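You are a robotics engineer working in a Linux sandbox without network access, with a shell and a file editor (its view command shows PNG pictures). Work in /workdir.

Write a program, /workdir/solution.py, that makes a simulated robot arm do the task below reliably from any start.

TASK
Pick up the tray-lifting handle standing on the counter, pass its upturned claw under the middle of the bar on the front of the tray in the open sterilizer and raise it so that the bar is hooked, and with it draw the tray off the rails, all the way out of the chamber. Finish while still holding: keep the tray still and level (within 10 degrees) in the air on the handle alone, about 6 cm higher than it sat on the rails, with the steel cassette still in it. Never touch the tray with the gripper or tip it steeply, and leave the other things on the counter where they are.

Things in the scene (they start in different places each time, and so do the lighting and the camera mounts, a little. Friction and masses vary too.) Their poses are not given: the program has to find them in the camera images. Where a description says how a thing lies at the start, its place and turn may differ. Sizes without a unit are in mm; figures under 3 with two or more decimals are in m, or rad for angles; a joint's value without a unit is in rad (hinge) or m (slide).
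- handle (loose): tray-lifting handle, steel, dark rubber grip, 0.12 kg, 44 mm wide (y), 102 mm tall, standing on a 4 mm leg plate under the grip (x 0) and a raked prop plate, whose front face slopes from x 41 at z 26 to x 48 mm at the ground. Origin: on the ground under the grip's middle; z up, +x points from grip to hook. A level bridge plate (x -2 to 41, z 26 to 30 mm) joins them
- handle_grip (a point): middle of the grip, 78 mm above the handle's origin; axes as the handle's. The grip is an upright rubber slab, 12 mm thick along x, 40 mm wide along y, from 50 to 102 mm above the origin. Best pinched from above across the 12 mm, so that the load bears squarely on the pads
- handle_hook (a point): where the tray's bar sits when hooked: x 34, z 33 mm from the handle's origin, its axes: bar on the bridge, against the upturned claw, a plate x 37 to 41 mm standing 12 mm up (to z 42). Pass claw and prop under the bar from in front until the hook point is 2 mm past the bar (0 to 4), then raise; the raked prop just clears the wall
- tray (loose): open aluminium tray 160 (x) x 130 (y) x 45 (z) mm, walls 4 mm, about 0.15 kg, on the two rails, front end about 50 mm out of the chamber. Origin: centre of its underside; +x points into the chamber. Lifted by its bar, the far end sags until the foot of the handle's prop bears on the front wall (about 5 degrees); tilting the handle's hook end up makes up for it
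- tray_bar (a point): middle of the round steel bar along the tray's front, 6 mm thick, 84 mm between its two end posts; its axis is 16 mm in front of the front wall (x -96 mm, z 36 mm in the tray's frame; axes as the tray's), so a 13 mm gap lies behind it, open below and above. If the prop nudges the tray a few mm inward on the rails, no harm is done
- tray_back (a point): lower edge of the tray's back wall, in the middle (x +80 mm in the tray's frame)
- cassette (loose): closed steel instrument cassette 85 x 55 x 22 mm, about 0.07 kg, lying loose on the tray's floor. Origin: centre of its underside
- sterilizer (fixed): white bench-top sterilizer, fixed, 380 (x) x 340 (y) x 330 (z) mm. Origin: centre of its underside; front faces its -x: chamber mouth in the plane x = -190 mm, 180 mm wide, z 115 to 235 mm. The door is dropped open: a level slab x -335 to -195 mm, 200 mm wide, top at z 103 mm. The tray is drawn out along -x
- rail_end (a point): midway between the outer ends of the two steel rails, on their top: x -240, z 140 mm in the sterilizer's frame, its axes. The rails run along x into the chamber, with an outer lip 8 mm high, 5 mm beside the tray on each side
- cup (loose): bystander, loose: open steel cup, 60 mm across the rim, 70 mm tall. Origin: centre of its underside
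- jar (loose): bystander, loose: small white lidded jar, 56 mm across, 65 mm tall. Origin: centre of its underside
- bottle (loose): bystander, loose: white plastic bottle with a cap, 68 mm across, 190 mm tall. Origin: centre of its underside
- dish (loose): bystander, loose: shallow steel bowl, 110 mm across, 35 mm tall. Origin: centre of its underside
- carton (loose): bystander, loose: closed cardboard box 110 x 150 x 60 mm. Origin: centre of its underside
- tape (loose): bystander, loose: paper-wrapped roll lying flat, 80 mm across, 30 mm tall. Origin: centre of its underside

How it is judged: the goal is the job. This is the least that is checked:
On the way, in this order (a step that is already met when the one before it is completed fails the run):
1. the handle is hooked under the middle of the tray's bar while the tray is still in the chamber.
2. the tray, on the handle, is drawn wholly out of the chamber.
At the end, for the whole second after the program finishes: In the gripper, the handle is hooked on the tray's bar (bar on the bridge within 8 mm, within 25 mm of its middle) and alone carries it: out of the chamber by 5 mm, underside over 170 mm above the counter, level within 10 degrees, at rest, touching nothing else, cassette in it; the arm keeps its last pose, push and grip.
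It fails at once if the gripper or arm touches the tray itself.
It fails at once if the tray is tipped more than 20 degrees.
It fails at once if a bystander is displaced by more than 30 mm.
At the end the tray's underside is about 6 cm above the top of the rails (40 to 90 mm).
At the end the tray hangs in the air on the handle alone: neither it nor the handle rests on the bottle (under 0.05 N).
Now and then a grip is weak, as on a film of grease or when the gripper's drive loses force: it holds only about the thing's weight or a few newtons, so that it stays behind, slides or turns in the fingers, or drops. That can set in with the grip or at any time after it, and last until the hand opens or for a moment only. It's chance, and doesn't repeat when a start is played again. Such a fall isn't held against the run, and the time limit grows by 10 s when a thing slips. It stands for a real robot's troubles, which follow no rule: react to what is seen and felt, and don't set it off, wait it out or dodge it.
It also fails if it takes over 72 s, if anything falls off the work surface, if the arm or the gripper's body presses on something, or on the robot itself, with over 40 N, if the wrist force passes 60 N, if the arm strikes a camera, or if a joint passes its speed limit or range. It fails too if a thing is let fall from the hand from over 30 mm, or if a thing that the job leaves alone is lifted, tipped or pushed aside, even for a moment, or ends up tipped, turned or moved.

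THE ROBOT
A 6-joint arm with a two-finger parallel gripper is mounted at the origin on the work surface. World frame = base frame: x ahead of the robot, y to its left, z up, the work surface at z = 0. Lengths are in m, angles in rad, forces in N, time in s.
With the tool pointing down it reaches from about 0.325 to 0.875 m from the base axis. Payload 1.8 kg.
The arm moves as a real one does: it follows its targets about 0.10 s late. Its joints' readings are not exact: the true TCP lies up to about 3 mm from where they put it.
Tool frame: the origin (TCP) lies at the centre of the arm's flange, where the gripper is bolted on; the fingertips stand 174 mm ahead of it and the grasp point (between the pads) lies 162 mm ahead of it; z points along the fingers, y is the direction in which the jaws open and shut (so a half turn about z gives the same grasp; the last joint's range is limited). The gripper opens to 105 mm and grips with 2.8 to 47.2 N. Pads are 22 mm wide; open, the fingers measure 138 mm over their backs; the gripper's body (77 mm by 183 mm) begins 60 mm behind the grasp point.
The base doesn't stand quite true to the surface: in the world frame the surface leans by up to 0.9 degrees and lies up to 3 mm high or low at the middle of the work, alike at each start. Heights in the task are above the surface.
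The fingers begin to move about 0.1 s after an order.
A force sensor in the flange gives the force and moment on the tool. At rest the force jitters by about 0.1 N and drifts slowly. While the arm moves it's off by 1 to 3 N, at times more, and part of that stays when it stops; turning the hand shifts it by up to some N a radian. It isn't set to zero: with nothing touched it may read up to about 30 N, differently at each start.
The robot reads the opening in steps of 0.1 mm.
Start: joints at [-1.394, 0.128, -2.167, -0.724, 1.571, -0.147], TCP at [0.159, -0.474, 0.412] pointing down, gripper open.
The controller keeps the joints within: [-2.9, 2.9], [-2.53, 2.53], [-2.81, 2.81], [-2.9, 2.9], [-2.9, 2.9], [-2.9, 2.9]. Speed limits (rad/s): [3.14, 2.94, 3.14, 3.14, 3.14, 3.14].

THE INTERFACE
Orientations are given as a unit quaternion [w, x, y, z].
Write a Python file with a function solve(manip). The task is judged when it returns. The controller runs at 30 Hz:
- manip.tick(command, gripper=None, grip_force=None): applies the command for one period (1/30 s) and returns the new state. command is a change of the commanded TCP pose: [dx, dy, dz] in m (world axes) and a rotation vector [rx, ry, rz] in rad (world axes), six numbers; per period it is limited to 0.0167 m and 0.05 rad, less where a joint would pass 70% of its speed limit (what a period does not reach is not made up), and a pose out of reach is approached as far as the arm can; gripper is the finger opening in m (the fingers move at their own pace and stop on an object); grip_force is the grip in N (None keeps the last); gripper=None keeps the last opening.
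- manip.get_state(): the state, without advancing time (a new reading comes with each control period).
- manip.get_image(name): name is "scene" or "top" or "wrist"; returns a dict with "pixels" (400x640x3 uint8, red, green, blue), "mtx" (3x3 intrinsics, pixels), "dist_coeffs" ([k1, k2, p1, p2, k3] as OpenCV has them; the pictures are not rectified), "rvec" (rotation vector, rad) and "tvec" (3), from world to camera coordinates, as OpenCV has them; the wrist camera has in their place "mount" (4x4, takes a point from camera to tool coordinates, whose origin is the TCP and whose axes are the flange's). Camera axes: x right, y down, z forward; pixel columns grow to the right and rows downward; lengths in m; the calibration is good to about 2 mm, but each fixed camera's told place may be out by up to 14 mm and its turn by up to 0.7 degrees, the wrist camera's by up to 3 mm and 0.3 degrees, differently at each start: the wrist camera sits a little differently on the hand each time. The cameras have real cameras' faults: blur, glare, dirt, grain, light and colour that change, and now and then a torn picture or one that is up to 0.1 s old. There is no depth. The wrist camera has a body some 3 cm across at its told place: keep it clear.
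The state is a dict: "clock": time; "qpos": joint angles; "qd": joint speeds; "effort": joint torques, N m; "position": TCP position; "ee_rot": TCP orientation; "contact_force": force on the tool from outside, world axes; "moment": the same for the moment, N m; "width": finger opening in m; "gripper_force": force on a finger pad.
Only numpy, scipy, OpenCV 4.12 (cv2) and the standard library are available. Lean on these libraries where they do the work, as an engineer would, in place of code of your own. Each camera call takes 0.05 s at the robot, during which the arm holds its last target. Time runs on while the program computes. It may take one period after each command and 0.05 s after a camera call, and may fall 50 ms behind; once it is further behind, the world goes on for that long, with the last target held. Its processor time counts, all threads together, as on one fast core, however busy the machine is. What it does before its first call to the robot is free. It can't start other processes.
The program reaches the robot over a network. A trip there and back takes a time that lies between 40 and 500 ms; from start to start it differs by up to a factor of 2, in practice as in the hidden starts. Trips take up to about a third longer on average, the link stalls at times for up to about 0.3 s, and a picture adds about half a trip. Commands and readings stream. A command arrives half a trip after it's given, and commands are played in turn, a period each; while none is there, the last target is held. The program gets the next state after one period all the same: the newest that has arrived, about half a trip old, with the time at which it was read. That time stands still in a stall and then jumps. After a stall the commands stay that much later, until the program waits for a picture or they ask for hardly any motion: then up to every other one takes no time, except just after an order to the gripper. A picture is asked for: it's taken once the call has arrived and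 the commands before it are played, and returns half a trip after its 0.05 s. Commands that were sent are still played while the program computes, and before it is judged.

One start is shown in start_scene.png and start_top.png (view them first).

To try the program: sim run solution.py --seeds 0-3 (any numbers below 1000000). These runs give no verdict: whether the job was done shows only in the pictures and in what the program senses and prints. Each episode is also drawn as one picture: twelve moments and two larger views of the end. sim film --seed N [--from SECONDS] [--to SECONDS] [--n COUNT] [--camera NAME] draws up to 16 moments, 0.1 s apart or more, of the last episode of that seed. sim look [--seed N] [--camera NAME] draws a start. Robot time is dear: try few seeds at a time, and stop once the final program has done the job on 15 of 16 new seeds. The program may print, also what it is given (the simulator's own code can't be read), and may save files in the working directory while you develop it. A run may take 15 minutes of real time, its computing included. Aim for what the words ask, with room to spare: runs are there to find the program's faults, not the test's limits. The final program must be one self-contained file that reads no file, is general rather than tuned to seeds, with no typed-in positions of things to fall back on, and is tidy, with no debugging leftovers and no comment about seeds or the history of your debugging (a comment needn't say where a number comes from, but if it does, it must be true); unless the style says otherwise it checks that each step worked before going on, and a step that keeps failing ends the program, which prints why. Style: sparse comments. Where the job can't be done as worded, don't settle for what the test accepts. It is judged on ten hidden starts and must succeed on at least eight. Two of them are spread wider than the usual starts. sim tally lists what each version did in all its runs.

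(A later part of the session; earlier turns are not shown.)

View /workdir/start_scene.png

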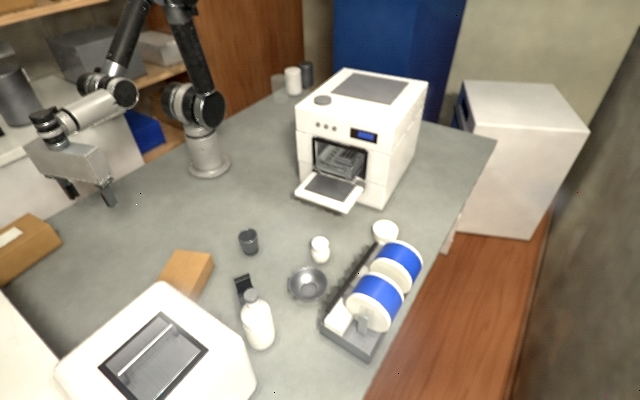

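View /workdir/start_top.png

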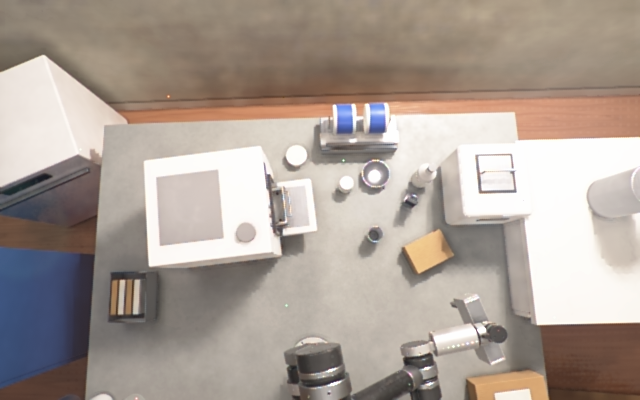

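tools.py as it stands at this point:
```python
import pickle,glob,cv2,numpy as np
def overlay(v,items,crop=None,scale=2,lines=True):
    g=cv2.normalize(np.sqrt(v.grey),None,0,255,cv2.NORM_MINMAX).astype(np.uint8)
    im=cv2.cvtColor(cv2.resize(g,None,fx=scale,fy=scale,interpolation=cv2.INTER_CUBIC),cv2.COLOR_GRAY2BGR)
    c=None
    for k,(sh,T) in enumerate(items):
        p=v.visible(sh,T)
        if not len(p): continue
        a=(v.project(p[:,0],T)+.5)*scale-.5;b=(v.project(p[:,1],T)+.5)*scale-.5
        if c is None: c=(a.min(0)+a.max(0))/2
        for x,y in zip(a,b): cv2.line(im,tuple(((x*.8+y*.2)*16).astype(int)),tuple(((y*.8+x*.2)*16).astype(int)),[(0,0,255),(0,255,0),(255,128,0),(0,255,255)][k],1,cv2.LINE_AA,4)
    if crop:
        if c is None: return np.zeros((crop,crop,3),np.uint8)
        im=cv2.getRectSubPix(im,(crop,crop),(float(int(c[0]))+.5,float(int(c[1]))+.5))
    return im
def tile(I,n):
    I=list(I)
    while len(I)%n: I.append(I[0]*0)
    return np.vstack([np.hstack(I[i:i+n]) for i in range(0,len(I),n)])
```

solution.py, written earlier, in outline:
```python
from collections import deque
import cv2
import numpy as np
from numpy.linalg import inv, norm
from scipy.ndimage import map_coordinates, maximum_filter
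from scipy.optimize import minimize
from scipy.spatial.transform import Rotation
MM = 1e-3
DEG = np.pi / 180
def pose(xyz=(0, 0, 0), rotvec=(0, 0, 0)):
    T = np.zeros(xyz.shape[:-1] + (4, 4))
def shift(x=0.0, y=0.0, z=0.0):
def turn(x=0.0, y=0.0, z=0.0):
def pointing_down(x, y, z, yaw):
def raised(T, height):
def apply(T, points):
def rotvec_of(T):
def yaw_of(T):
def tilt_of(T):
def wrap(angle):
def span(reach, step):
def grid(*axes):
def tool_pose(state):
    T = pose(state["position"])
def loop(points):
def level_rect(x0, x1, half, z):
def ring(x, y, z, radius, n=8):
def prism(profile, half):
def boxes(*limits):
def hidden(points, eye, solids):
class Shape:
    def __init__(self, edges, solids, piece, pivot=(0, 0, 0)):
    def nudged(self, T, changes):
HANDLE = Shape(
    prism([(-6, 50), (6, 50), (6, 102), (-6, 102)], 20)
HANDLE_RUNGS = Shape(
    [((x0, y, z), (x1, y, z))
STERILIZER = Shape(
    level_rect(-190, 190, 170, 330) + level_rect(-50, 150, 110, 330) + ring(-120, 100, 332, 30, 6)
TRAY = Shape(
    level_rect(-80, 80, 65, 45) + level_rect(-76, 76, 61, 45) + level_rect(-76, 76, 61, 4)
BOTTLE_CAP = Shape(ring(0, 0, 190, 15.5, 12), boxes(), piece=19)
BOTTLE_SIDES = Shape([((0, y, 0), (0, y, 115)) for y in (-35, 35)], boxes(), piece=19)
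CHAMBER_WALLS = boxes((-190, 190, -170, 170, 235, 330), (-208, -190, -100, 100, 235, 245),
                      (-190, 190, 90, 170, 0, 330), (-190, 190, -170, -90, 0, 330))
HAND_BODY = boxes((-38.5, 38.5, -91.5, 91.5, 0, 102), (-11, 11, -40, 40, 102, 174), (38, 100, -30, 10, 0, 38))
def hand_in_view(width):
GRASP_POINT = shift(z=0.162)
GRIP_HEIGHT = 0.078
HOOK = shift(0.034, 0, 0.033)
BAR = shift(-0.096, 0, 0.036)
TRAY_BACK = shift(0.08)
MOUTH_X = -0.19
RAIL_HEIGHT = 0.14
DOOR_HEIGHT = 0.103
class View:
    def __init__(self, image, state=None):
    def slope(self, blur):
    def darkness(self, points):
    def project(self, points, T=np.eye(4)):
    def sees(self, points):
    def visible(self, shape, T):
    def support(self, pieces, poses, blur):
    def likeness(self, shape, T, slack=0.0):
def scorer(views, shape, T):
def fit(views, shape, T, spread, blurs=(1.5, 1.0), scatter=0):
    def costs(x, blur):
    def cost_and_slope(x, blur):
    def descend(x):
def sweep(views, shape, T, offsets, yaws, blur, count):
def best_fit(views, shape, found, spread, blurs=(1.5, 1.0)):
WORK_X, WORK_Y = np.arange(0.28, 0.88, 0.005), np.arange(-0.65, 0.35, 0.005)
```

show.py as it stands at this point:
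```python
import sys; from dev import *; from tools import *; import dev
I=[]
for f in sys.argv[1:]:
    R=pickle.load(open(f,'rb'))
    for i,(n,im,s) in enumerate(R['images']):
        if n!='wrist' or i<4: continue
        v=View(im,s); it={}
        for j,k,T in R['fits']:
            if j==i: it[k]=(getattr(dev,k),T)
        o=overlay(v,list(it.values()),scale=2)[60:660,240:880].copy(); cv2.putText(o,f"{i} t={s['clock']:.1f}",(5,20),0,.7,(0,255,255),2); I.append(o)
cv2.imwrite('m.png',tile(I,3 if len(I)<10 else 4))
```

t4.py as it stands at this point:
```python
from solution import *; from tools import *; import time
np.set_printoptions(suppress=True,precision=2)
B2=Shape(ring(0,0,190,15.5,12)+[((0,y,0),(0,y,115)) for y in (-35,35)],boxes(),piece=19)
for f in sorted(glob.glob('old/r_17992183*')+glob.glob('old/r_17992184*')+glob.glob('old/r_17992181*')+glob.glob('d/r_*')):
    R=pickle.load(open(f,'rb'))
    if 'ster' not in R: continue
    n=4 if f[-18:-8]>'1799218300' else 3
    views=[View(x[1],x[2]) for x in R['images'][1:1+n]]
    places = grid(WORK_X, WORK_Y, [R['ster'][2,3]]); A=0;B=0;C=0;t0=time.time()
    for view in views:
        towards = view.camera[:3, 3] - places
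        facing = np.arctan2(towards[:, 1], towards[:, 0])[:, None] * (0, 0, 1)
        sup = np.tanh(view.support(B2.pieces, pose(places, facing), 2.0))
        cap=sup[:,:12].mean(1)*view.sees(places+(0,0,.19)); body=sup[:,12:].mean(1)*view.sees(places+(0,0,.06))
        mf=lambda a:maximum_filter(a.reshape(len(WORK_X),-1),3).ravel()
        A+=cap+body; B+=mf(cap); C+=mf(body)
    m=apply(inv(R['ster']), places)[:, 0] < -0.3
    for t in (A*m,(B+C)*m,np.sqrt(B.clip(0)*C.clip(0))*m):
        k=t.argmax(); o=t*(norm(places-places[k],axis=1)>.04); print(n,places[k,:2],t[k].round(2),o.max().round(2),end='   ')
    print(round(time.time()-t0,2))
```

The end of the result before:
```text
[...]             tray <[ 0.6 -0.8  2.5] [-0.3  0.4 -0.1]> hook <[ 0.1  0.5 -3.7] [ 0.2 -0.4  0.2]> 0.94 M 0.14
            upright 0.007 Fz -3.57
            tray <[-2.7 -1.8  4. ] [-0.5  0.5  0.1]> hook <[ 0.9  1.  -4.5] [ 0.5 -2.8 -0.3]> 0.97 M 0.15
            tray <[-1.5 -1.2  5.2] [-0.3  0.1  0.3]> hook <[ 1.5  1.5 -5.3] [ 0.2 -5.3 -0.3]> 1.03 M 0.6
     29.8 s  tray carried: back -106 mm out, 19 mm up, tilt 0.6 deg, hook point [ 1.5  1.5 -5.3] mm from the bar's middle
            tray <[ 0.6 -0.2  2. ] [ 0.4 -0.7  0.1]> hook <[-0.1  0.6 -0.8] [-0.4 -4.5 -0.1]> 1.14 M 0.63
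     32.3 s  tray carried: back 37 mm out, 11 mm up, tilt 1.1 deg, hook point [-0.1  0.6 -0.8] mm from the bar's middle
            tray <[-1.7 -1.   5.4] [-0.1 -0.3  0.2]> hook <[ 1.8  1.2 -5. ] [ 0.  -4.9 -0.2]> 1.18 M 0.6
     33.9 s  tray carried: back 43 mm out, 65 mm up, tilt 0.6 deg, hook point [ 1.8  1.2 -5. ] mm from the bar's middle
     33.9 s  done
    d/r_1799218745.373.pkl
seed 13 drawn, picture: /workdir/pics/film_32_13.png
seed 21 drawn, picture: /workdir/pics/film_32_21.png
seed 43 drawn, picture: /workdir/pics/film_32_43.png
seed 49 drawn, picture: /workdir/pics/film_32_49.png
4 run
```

```bash
cd /workdir; awk '/^seed 43:/{p=1} /^seed 49:/{p=0} p' log2.txt | grep hand | head -20; python3 - <<'E'
from solution import *; from tools import *
import solution
np.set_printoptions(precision=2,suppress=True)
R=pickle.load(open('d/r_1799218760.286.pkl','rb'))
I=[]
for i in range(8,20):
    n,im,s=R['images'][i]; v=View(im,s); it={k:(getattr(solution,k),T) for j,k,T in R['fits'] if j==i}
    o=overlay(v,list(it.values()),scale=2)[160:660,340:840].copy(); cv2.putText(o,f"{i} t={s['clock']:.1f}",(5,20),0,.7,(0,255,255),2); I.append(o)
cv2.imwrite('m.png',tile(I,4))
for s in R['states'][::5]:
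    if 22.5<s['clock']<32 or 39<s['clock']<44: print(round(s['clock'],2),s['position']*1e3,s['contact_force'],s['moment'],round(s['width'],4),round(s['gripper_force'],1))
R=pickle.load(open('d/r_1799218749.373.pkl','rb'))
I=[]
for n,im,s in R['images'][1:5]:
    v=View(im,s); it=[]
    for p in ((.455,-.535,-.004),(.68,-.41,-.004)):
        d=v.camera[:3,3]-p; T=pose(p,(0,0,np.arctan2(d[1],d[0]))); it+=[(BOTTLE_CAP,T),(BOTTLE_SIDES,T)]
    I.append(overlay(v,it,scale=1.5))
cv2.imwrite('m2.png',tile(I,2))
E
```

View /workdir/m.png

View /workdir/m2.png

```text
      8.2 s  handle at [ 0.541 -0.357 -0.   ], yaw -12 (rating 0.63), bottle at [ 0.64 -0.43]
            hand None 0.43
     19.1 s  holding the handle, 17 mm from the bottle
            hand None 0.41
            hand None 0.42
            hand <[  0.  -0. -24.] [ 0. -0.  0.]> 0.39
            hand <[  0.   0. -29.] [-0.  0. -0.]> 0.39
     26.1 s  setback: the handle slipped in the fingers
            hand None 0.33
     27.8 s  setback: the hand bumped into something
            hand None 0.34
            hand None 0.39
            hand None 0.61
     39.5 s  holding the handle, 383 mm from the bottle
            hand None 0.56
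            hand None 0.6
            hand None 0.6
            hand None 0.57
            hand None 0.58
            hand None 0.6
22.61 [552.62  54.35 417.16] [ 4.82  8.3  -3.97] [-0.19  0.28 -0.37] 0.0117 47.0
22.82 [553.34  54.32 382.58] [ 4.29  8.3  -5.15] [-0.19  0.28 -0.36] 0.0117 47.0
22.98 [552.59  54.34 370.6 ] [ 5.09  8.3  -5.38] [-0.2   0.29 -0.37] 0.0117 47.0
23.15 [551.49  54.43 370.07] [ 5.04  8.38 -4.62] [-0.21  0.26 -0.37] 0.0117 47.0
23.56 [550.79  54.45 369.52] [ 5.36  8.35 -5.05] [-0.2   0.26 -0.37] 0.0117 47.0
23.73 [550.47  54.47 369.9 ] [ 4.74  8.38 -5.29] [-0.2   0.25 -0.37] 0.0117 47.0
23.89 [549.29  54.77 364.6 ] [ 4.4   8.6  -4.02] [-0.19  0.24 -0.38] 0.0117 47.0
24.06 [549.03  56.87 345.03] [ 4.88  8.63 -5.1 ] [-0.19  0.31 -0.35] 0.0117 47.0
24.23 [548.92  57.82 340.38] [ 5.13  7.85 -4.89] [-0.21  0.21 -0.37] 0.0117 47.0
24.38 [548.26  63.44 340.48] [ 5.19  7.7  -4.74] [-0.21  0.26 -0.36] 0.0117 47.0
24.56 [546.49  76.85 340.44] [ 5.1   7.86 -4.95] [-0.2   0.25 -0.36] 0.0117 47.0
24.73 [546.33  88.37 342.43] [ 4.46  8.73 -4.44] [-0.25  0.25 -0.38] 0.0117 47.0
24.89 [546.84  91.13 343.65] [ 4.73  7.44 -4.63] [-0.25  0.25 -0.35] 0.0117 47.0
25.23 [547.21  91.13 344.12] [ 4.75  7.92 -5.61] [-0.27  0.24 -0.38] 0.0117 47.0
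25.39 [547.69  91.14 344.52] [ 4.51  7.46 -5.28] [-0.25  0.22 -0.38] 0.0117 47.0
25.56 [548.91  93.95 342.75] [ 4.83  7.8  -4.87] [-0.24  0.26 -0.37] 0.0117 47.0
25.72 [548.97  94.65 342.2 ] [ 4.61  7.84 -4.76] [-0.27  0.24 -0.37] 0.0117 47.0
26.12 [548.98  94.82 342.05] [ 4.51  7.88 -5.03] [-0.26  0.25 -0.38] 0.0117 47.0
26.42 [548.98  94.84 342.03] [ 4.69  7.88 -4.83] [-0.26  0.25 -0.37] 0.0117 47.0
26.58 [549.09  94.85 341.47] [ 3.94  8.03 -4.89] [-0.2   0.24 -0.35] 0.0117 47.0
26.75 [549.3   94.84 343.74] [ 4.75  7.78 -6.21] [-0.33  0.26 -0.39] 0.0117 47.0
26.92 [548.89  94.87 355.8 ] [ 5.15  0.35 -6.66] [-1.17  0.21 -0.58] 0.0117 47.0
27.08 [548.5   94.85 363.51] [ 5.98 -3.25 -9.84] [-1.94  0.35 -0.67] 0.0117 47.1
27.25 [548.24  94.84 369.64] [  5.64  -7.9  -10.63] [-2.39  0.32 -0.75] 0.0117 47.1
27.42 [548.25  94.58 370.88] [ 5.51  1.33 -8.82] [-1.32  0.27 -0.58] 0.0117 47.1
27.58 [548.75  90.19 372.24] [ 4.17  8.25 -7.11] [-0.43  0.36 -0.35] 0.0117 47.1
27.75 [549.09  86.86 373.28] [ 4.78  8.48 -7.19] [-0.6   0.39 -0.42] 0.0117 47.1
27.92 [549.    87.74 373.31] [ 4.67  8.47 -6.53] [-0.5   0.38 -0.36] 0.0117 47.1
28.08 [548.66  89.85 373.31] [ 4.71  7.87 -6.55] [-0.5   0.38 -0.35] 0.0117 47.1
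28.25 [548.71  91.16 373.5 ] [ 5.1   8.25 -6.73] [-0.48  0.35 -0.36] 0.0117 47.1
28.41 [549.05  91.66 372.31] [ 4.89  8.14 -6.74] [-0.52  0.39 -0.36] 0.0117 47.1
28.71 [549.14  91.84 371.64] [ 4.79  8.34 -6.98] [-0.51  0.38 -0.37] 0.0117 47.1
28.88 [549.15  91.87 371.58] [ 4.76  8.43 -6.63] [-0.51  0.38 -0.36] 0.0117 47.1
29.04 [549.04  91.87 372.08] [ 4.64  8.29 -7.06] [-0.51  0.37 -0.35] 0.0117 47.1
29.21 [549.03  91.87 372.14] [ 4.82  8.22 -6.93] [-0.49  0.36 -0.35] 0.0117 47.1
29.38 [549.85  86.37 372.1 ] [ 4.84  8.58 -6.72] [-0.46  0.38 -0.38] 0.0117 47.1
29.54 [551.12  74.51 372.8 ] [ 4.77  8.35 -7.06] [-0.45  0.33 -0.4 ] 0.0117 47.1
29.71 [550.32  66.82 374.52] [ 4.16  8.4  -7.14] [-0.49  0.37 -0.4 ] 0.0117 47.1
29.88 [549.89  66.06 374.92] [ 4.51  8.75 -7.11] [-0.43  0.37 -0.38] 0.0117 47.1
30.16 [549.82  66.05 374.27] [ 5.08  8.32 -6.6 ] [-0.39  0.37 -0.39] 0.0117 47.1
30.32 [550.    64.53 374.27] [ 5.04  7.76 -6.72] [-0.39  0.35 -0.4 ] 0.0117 47.0
30.49 [550.52  60.34 374.27] [ 4.64  8.58 -6.82] [-0.43  0.38 -0.38] 0.0117 47.1
30.66 [550.58  59.55 374.43] [ 4.57  8.64 -7.31] [-0.45  0.41 -0.36] 0.0117 47.1
30.82 [550.89  59.57 372.24] [ 4.52  7.92 -6.17] [-0.29  0.35 -0.35] 0.0117 47.0
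30.99 [552.19  59.55 362.75] [ 4.37  8.31 -5.51] [-0.22  0.35 -0.39] 0.0117 47.0
31.16 [553.14  59.53 353.98] [ 4.89  8.24 -4.82] [-0.15  0.27 -0.36] 0.0117 47.0
31.32 [552.54  59.54 349.48] [ 5.57  8.09 -4.96] [-0.15  0.29 -0.35] 0.0117 47.0
31.49 [552.11  59.55 349.24] [ 4.71  7.7  -4.71] [-0.15  0.27 -0.35] 0.0117 47.0
31.66 [551.97  59.56 349.08] [ 4.77  7.85 -3.44] [-0.15  0.2  -0.36] 0.013 0.0
31.82 [551.96  59.56 349.08] [ 4.82  7.68 -3.3 ] [-0.13  0.19 -0.35] 0.0394 0.0
31.99 [551.96  59.56 349.08] [ 4.87  7.89 -3.58] [-0.13  0.19 -0.35] 0.0448 0.0
39.15 [627.9   71.26 348.12] [ 2.86  8.54 -4.91] [-0.26 -0.06 -0.28] 0.0117 46.8
39.32 [628.35  71.26 348.63] [ 3.1   8.5  -5.05] [-0.27 -0.03 -0.29] 0.0117 46.8
39.6 [628.76  71.26 349.23] [ 3.21  8.69 -5.04] [-0.27 -0.04 -0.29] 0.0117 46.8
39.77 [629.09  71.24 351.72] [ 2.98  7.79 -6.89] [-0.38 -0.06 -0.28] 0.0117 46.8
39.93 [629.5   71.26 384.43] [ 2.85  7.75 -6.54] [-0.33 -0.08 -0.27] 0.0117 46.8
40.1 [629.15  71.24 432.4 ] [ 3.35  8.45 -6.69] [-0.47 -0.12 -0.3 ] 0.0117 46.9
40.27 [628.13  71.04 454.35] [  4.16   7.3  -16.51] [-2.   -0.21 -0.26] 0.0147 46.7
40.43 [628.54  71.02 456.21] [  3.52   6.31 -17.22] [-2.12 -0.26 -0.24] 0.0149 46.8
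40.6 [627.9   64.1  458.83] [  3.62   7.5  -19.27] [-2.33 -0.23 -0.23] 0.0157 47.9
40.77 [622.92  47.25 462.57] [  4.53   6.73 -17.57] [-2.63 -0.42 -0.3 ] 0.0164 48.5
40.93 [620.89  42.48 462.01] [  5.48   5.73 -17.1 ] [-2.87 -0.71 -0.33] 0.0164 48.4
41.1 [619.34  42.63 458.25] [  4.35   4.76 -14.44] [-2.7  -0.5  -0.33] 0.016 47.3
41.27 [619.23  42.84 439.47] [ 3.46  6.61 -9.59] [-1.37 -0.08 -0.28] 0.0127 45.3
41.43 [620.05  42.96 410.74] [ 3.8   8.33 -7.16] [-0.72 -0.04 -0.28] 0.0117 47.1
41.6 [620.39  42.94 395.99] [ 3.79  7.99 -7.02] [-0.66 -0.06 -0.27] 0.0117 47.1
41.77 [620.5   42.78 394.95] [ 3.49  8.58 -6.17] [-0.64 -0.07 -0.28] 0.0117 47.1
41.92 [620.5   42.7  393.83] [ 3.37  8.49 -6.39] [-0.63 -0.05 -0.28] 0.0117 47.1
42.1 [620.6   42.66 392.58] [ 3.71  8.4  -5.85] [-0.64 -0.04 -0.29] 0.0117 47.1
42.58 [620.62  42.62 392.17] [ 3.84  8.47 -5.94] [-0.63 -0.04 -0.28] 0.0117 47.1
42.74 [620.15  42.64 390.3 ] [ 4.3   8.78 -5.29] [-0.6  -0.06 -0.28] 0.0117 47.1
42.91 [618.11  42.47 377.51] [ 4.33  9.7  -5.43] [-0.36 -0.24 -0.37] 0.0117 47.0
43.08 [616.24  38.52 362.85] [ 3.59  8.89 -4.45] [-0.34 -0.   -0.28] 0.0117 47.0
43.25 [616.15  37.14 361.5 ] [ 4.26  8.36 -4.27] [-0.33 -0.02 -0.29] 0.0117 47.0
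43.42 [616.02  39.81 361.65] [ 4.21  7.2  -4.83] [-0.37 -0.04 -0.26] 0.0117 47.0
43.58 [614.92  54.56 361.8 ] [ 3.94  7.2  -4.51] [-0.36 -0.03 -0.27] 0.0117 47.0
43.74 [613.72  66.87 361.89] [ 3.38  8.48 -4.67] [-0.31 -0.04 -0.27] 0.0117 47.0
43.92 [613.44  69.42 361.9 ] [ 3.25  7.43 -4.62] [-0.37 -0.04 -0.25] 0.0117 47.0
```

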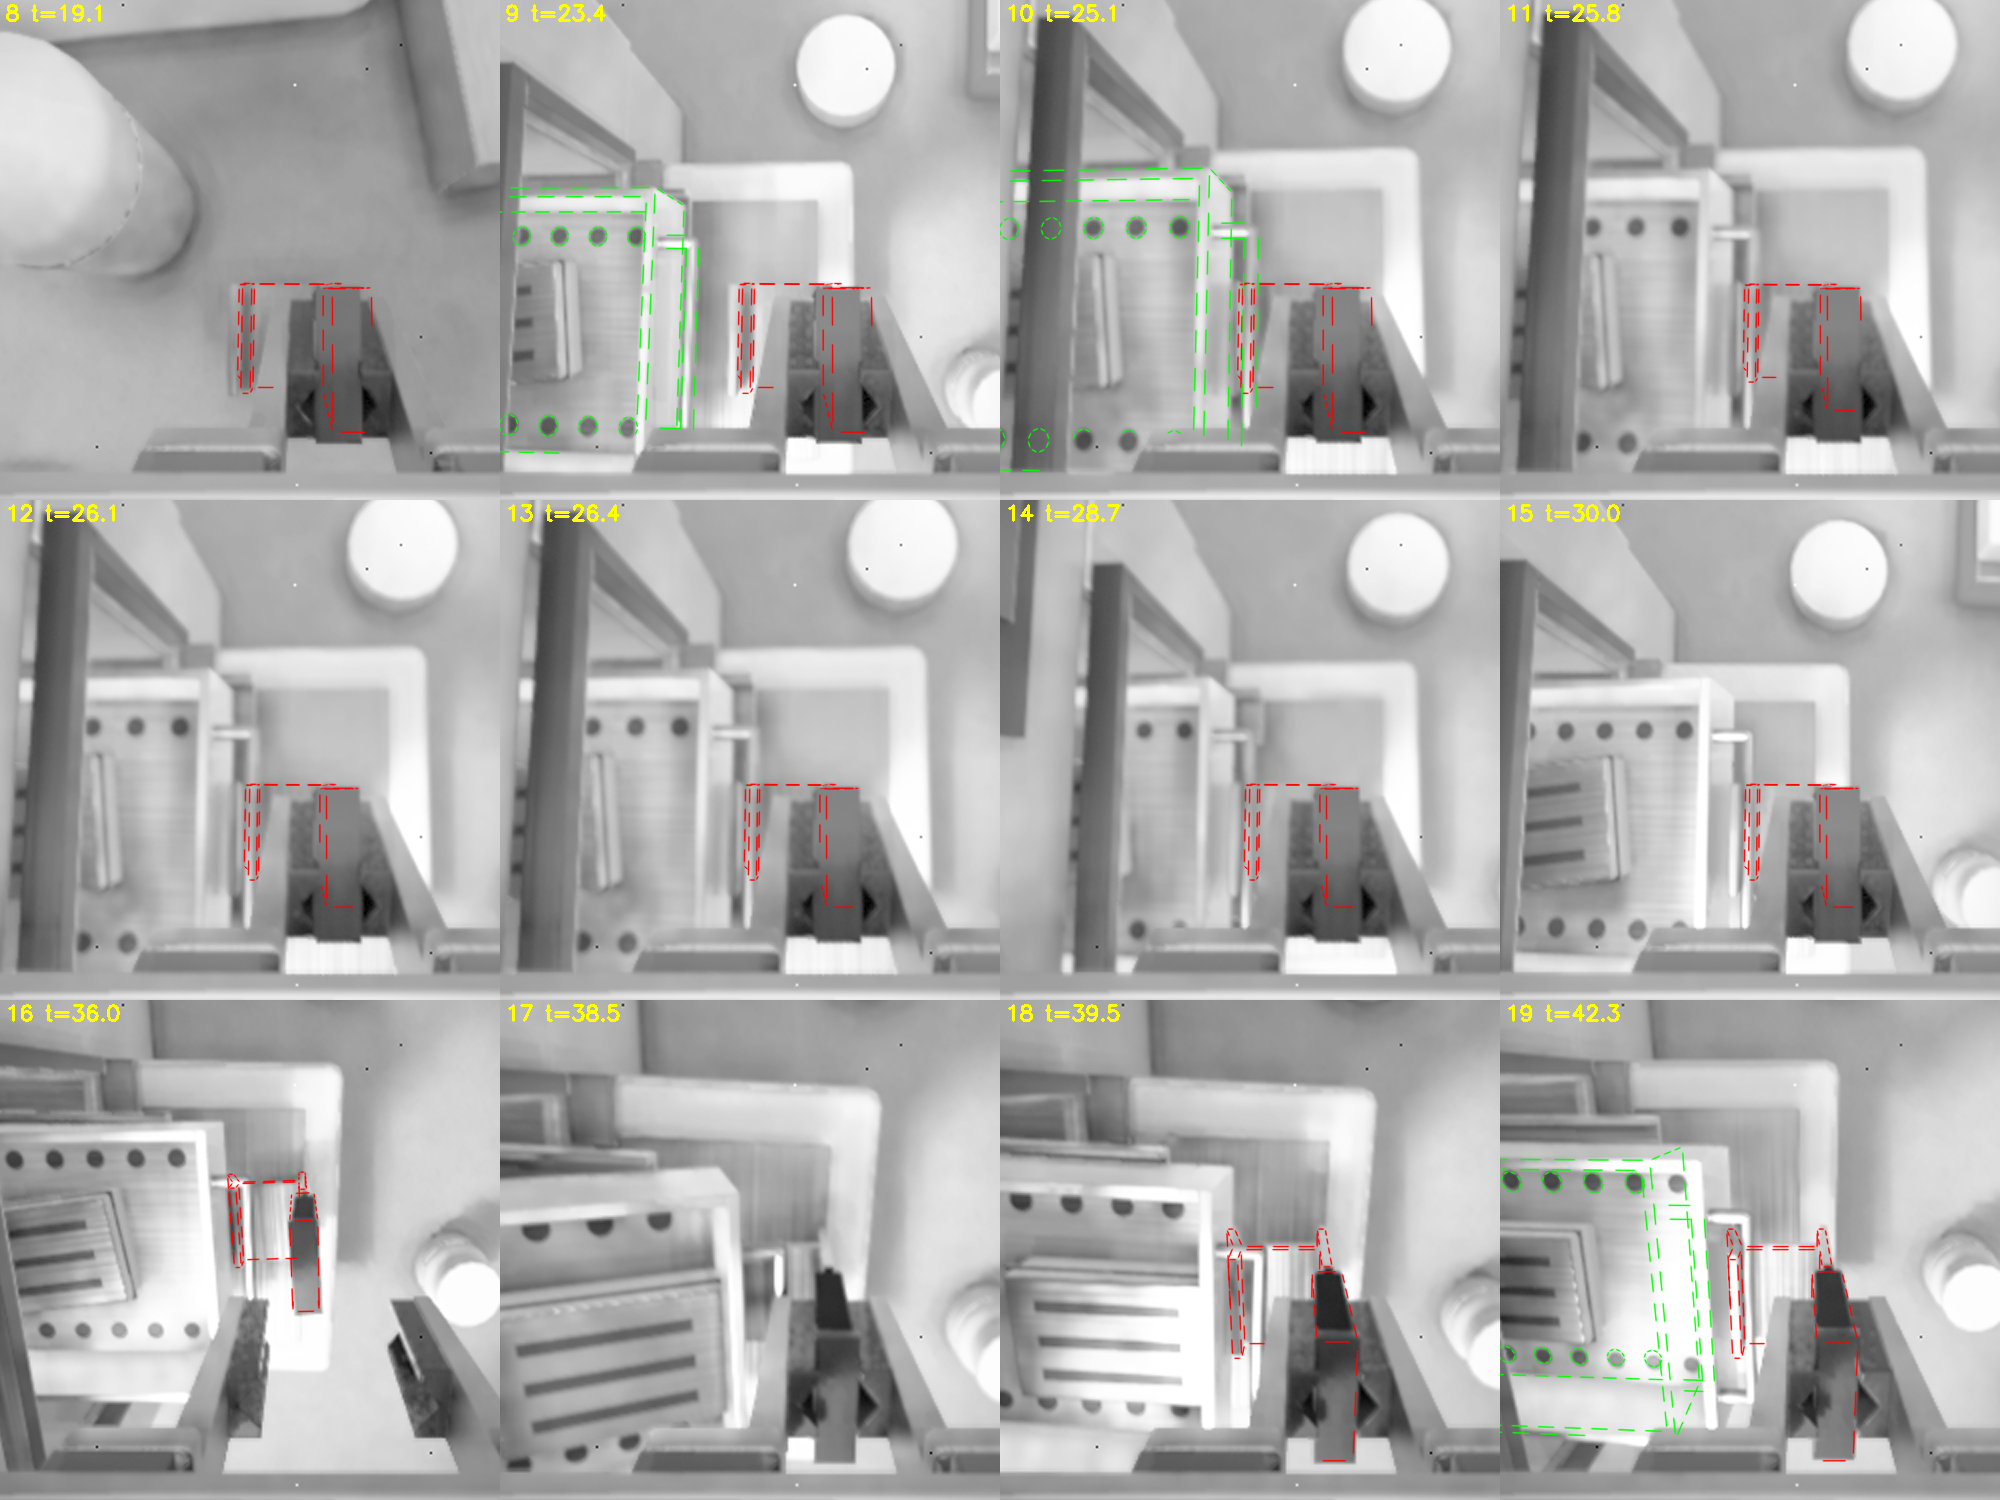

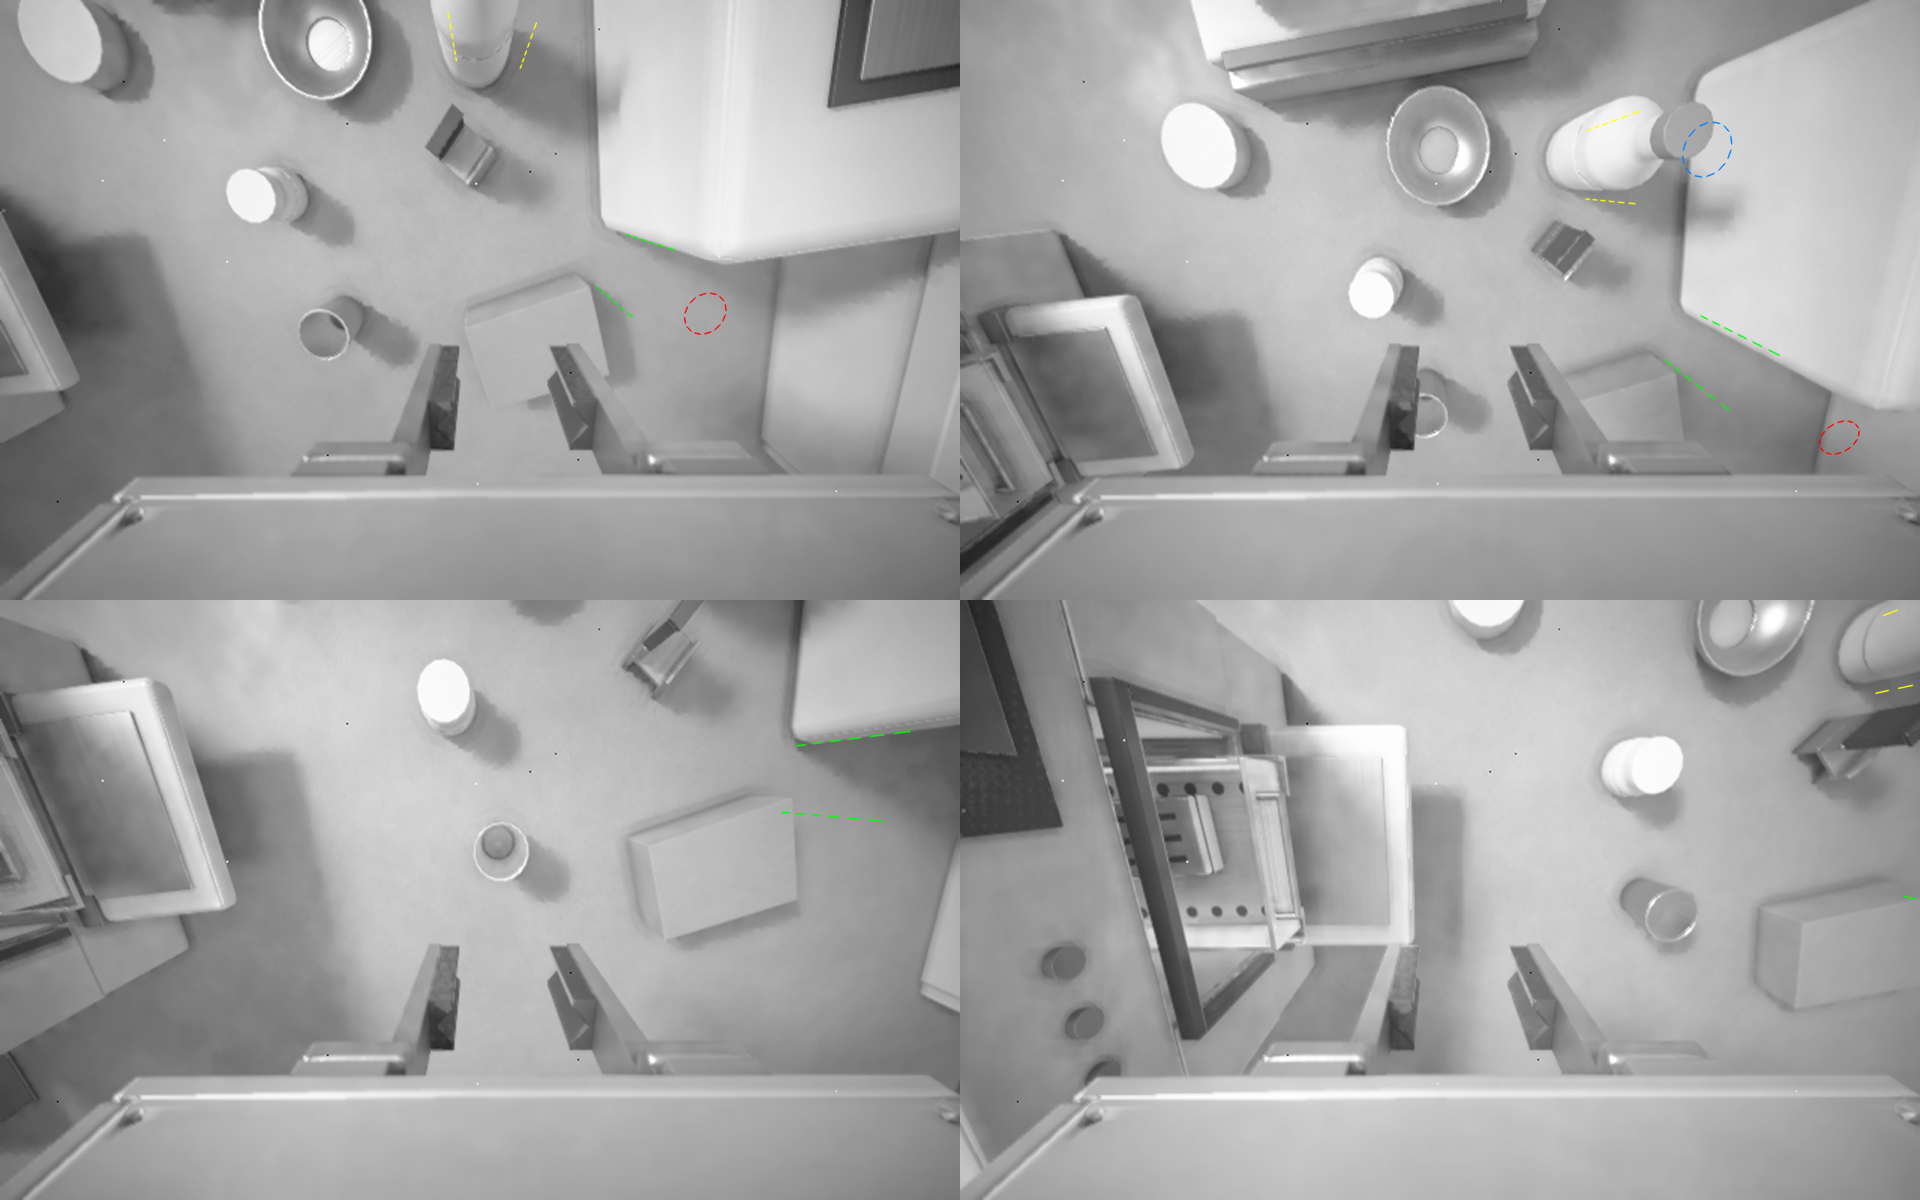

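```bash
cd /workdir; cat > t10.py <<'E'
from solution import *; from tools import *
from scipy.optimize import differential_evolution as de
np.set_printoptions(suppress=True,precision=1)
D=[]
for f in sorted(glob.glob('old/r_17992181*')+glob.glob('old/r_1799218[3-6]*')+glob.glob('d/r_*')):
    R=pickle.load(open(f,'rb'))
    V=[(View(im,s),s['width'],i) for i,(n,im,s) in enumerate(R['images']) if n=='wrist']
    H={j:T for j,k,T in R['fits'] if k=='HANDLE'}
    c=[(v,w,i) for v,w,i in V if w<.013 and i in H]
    if not c: continue
    off=np.median([(inv(v.tool)@H[i]@HANDLE.pivot)[1,3] for v,w,i in c[:3]])
    D.append((f,[(v,w) for v,w,i in V[:3]],[(v,w) for v,w,i in c[:2]],off))
def pcs(p,w):
    a=np.array([p[0],w/2/MM+p[1],p[2]]);b=np.array([p[3],w/2/MM+p[4],p[5]]);k=np.linspace(a,b,5)
    P=np.stack([k[:-1],k[1:]],1)*MM; return np.vstack([P,P*(1,-1,1)])
G=[d for d in D if '760.286' not in d[0]][::2]
def cost(p): return -np.mean([np.tanh(v.support(pcs(p,w),(v.tool@shift(y=o))[None],1.0)*.5).mean() for f,A,B,o in G for v,w in A[:2]+B[:1]])
r=de(lambda q:cost([q[0],q[1],172,q[2],q[3],112]),[(0,20),(6,22),(0,24),(8,26)],popsize=8,maxiter=25,seed=0,polish=False);print(r.x,r.fun)
q=r.x;p=[q[0],q[1],172,q[2],q[3],112]
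ys=span(.007,.0002)
for f,A,B,o in D:
    e=[]
    for S in (A,B):
        s=sum(v.support(pcs(p,w),v.tool@pose(ys[:,None]*(0,1,0)),1.0).mean(1) for v,w in S); e+=[ys[s.argmax()]*1e3,s.max()/len(S)]
    print(f[-11:],round(o*1e3,1),np.array(e))
v,w=D[0][1][0]; sh=Shape([],boxes(),1); sh.pieces=pcs(p,w); v.obstacles={}
cv2.imwrite('m.png',overlay(v,[(sh,v.tool@shift(y=D[0][3]))],800,4))
E
time python3 t10.py
```

View /workdir/m.png

```text
[10.9  9.1 13.8  8.5] -0.6026940941810608
743.436.pkl 0.0 [0.4 1.6 0.6 1.7]
745.373.pkl -1.1 [-0.8  1.5 -0.8  1.7]
749.373.pkl -0.1 [-0.   1.4  0.4  1.6]
760.286.pkl 3.9 [-1.   1.5 -0.8  1.7]
148.410.pkl -0.6 [-0.   1.6 -0.   1.8]
149.291.pkl -1.0 [-0.8  1.6 -0.8  1.9]
149.853.pkl -1.3 [-1.6  1.2 -1.4  1.4]
171.863.pkl -0.4 [-0.   1.2 -0.   1.3]
175.511.pkl -1.6 [-1.8  1.5 -2.   1.6]
177.139.pkl -0.1 [0.2 1.1 0.2 1.2]
190.013.pkl -2.0 [-2.   1.3 -2.2  1.5]
320.435.pkl -1.0 [-0.8  1.5 -0.8  1.7]
371.586.pkl -1.9 [-2.   1.3 -2.2  1.4]
411.294.pkl -1.3 [-1.   1.5 -1.   1.6]
532.257.pkl -0.3 [-0.2  1.1 -0.4  1.4]
573.377.pkl 0.1 [0.4 1.6 0.4 1.7]
608.001.pkl -1.1 [-0.8  1.4 -1.   1.7]

real	0m2.919s
user	0m3.194s
sys	0m0.224s
```

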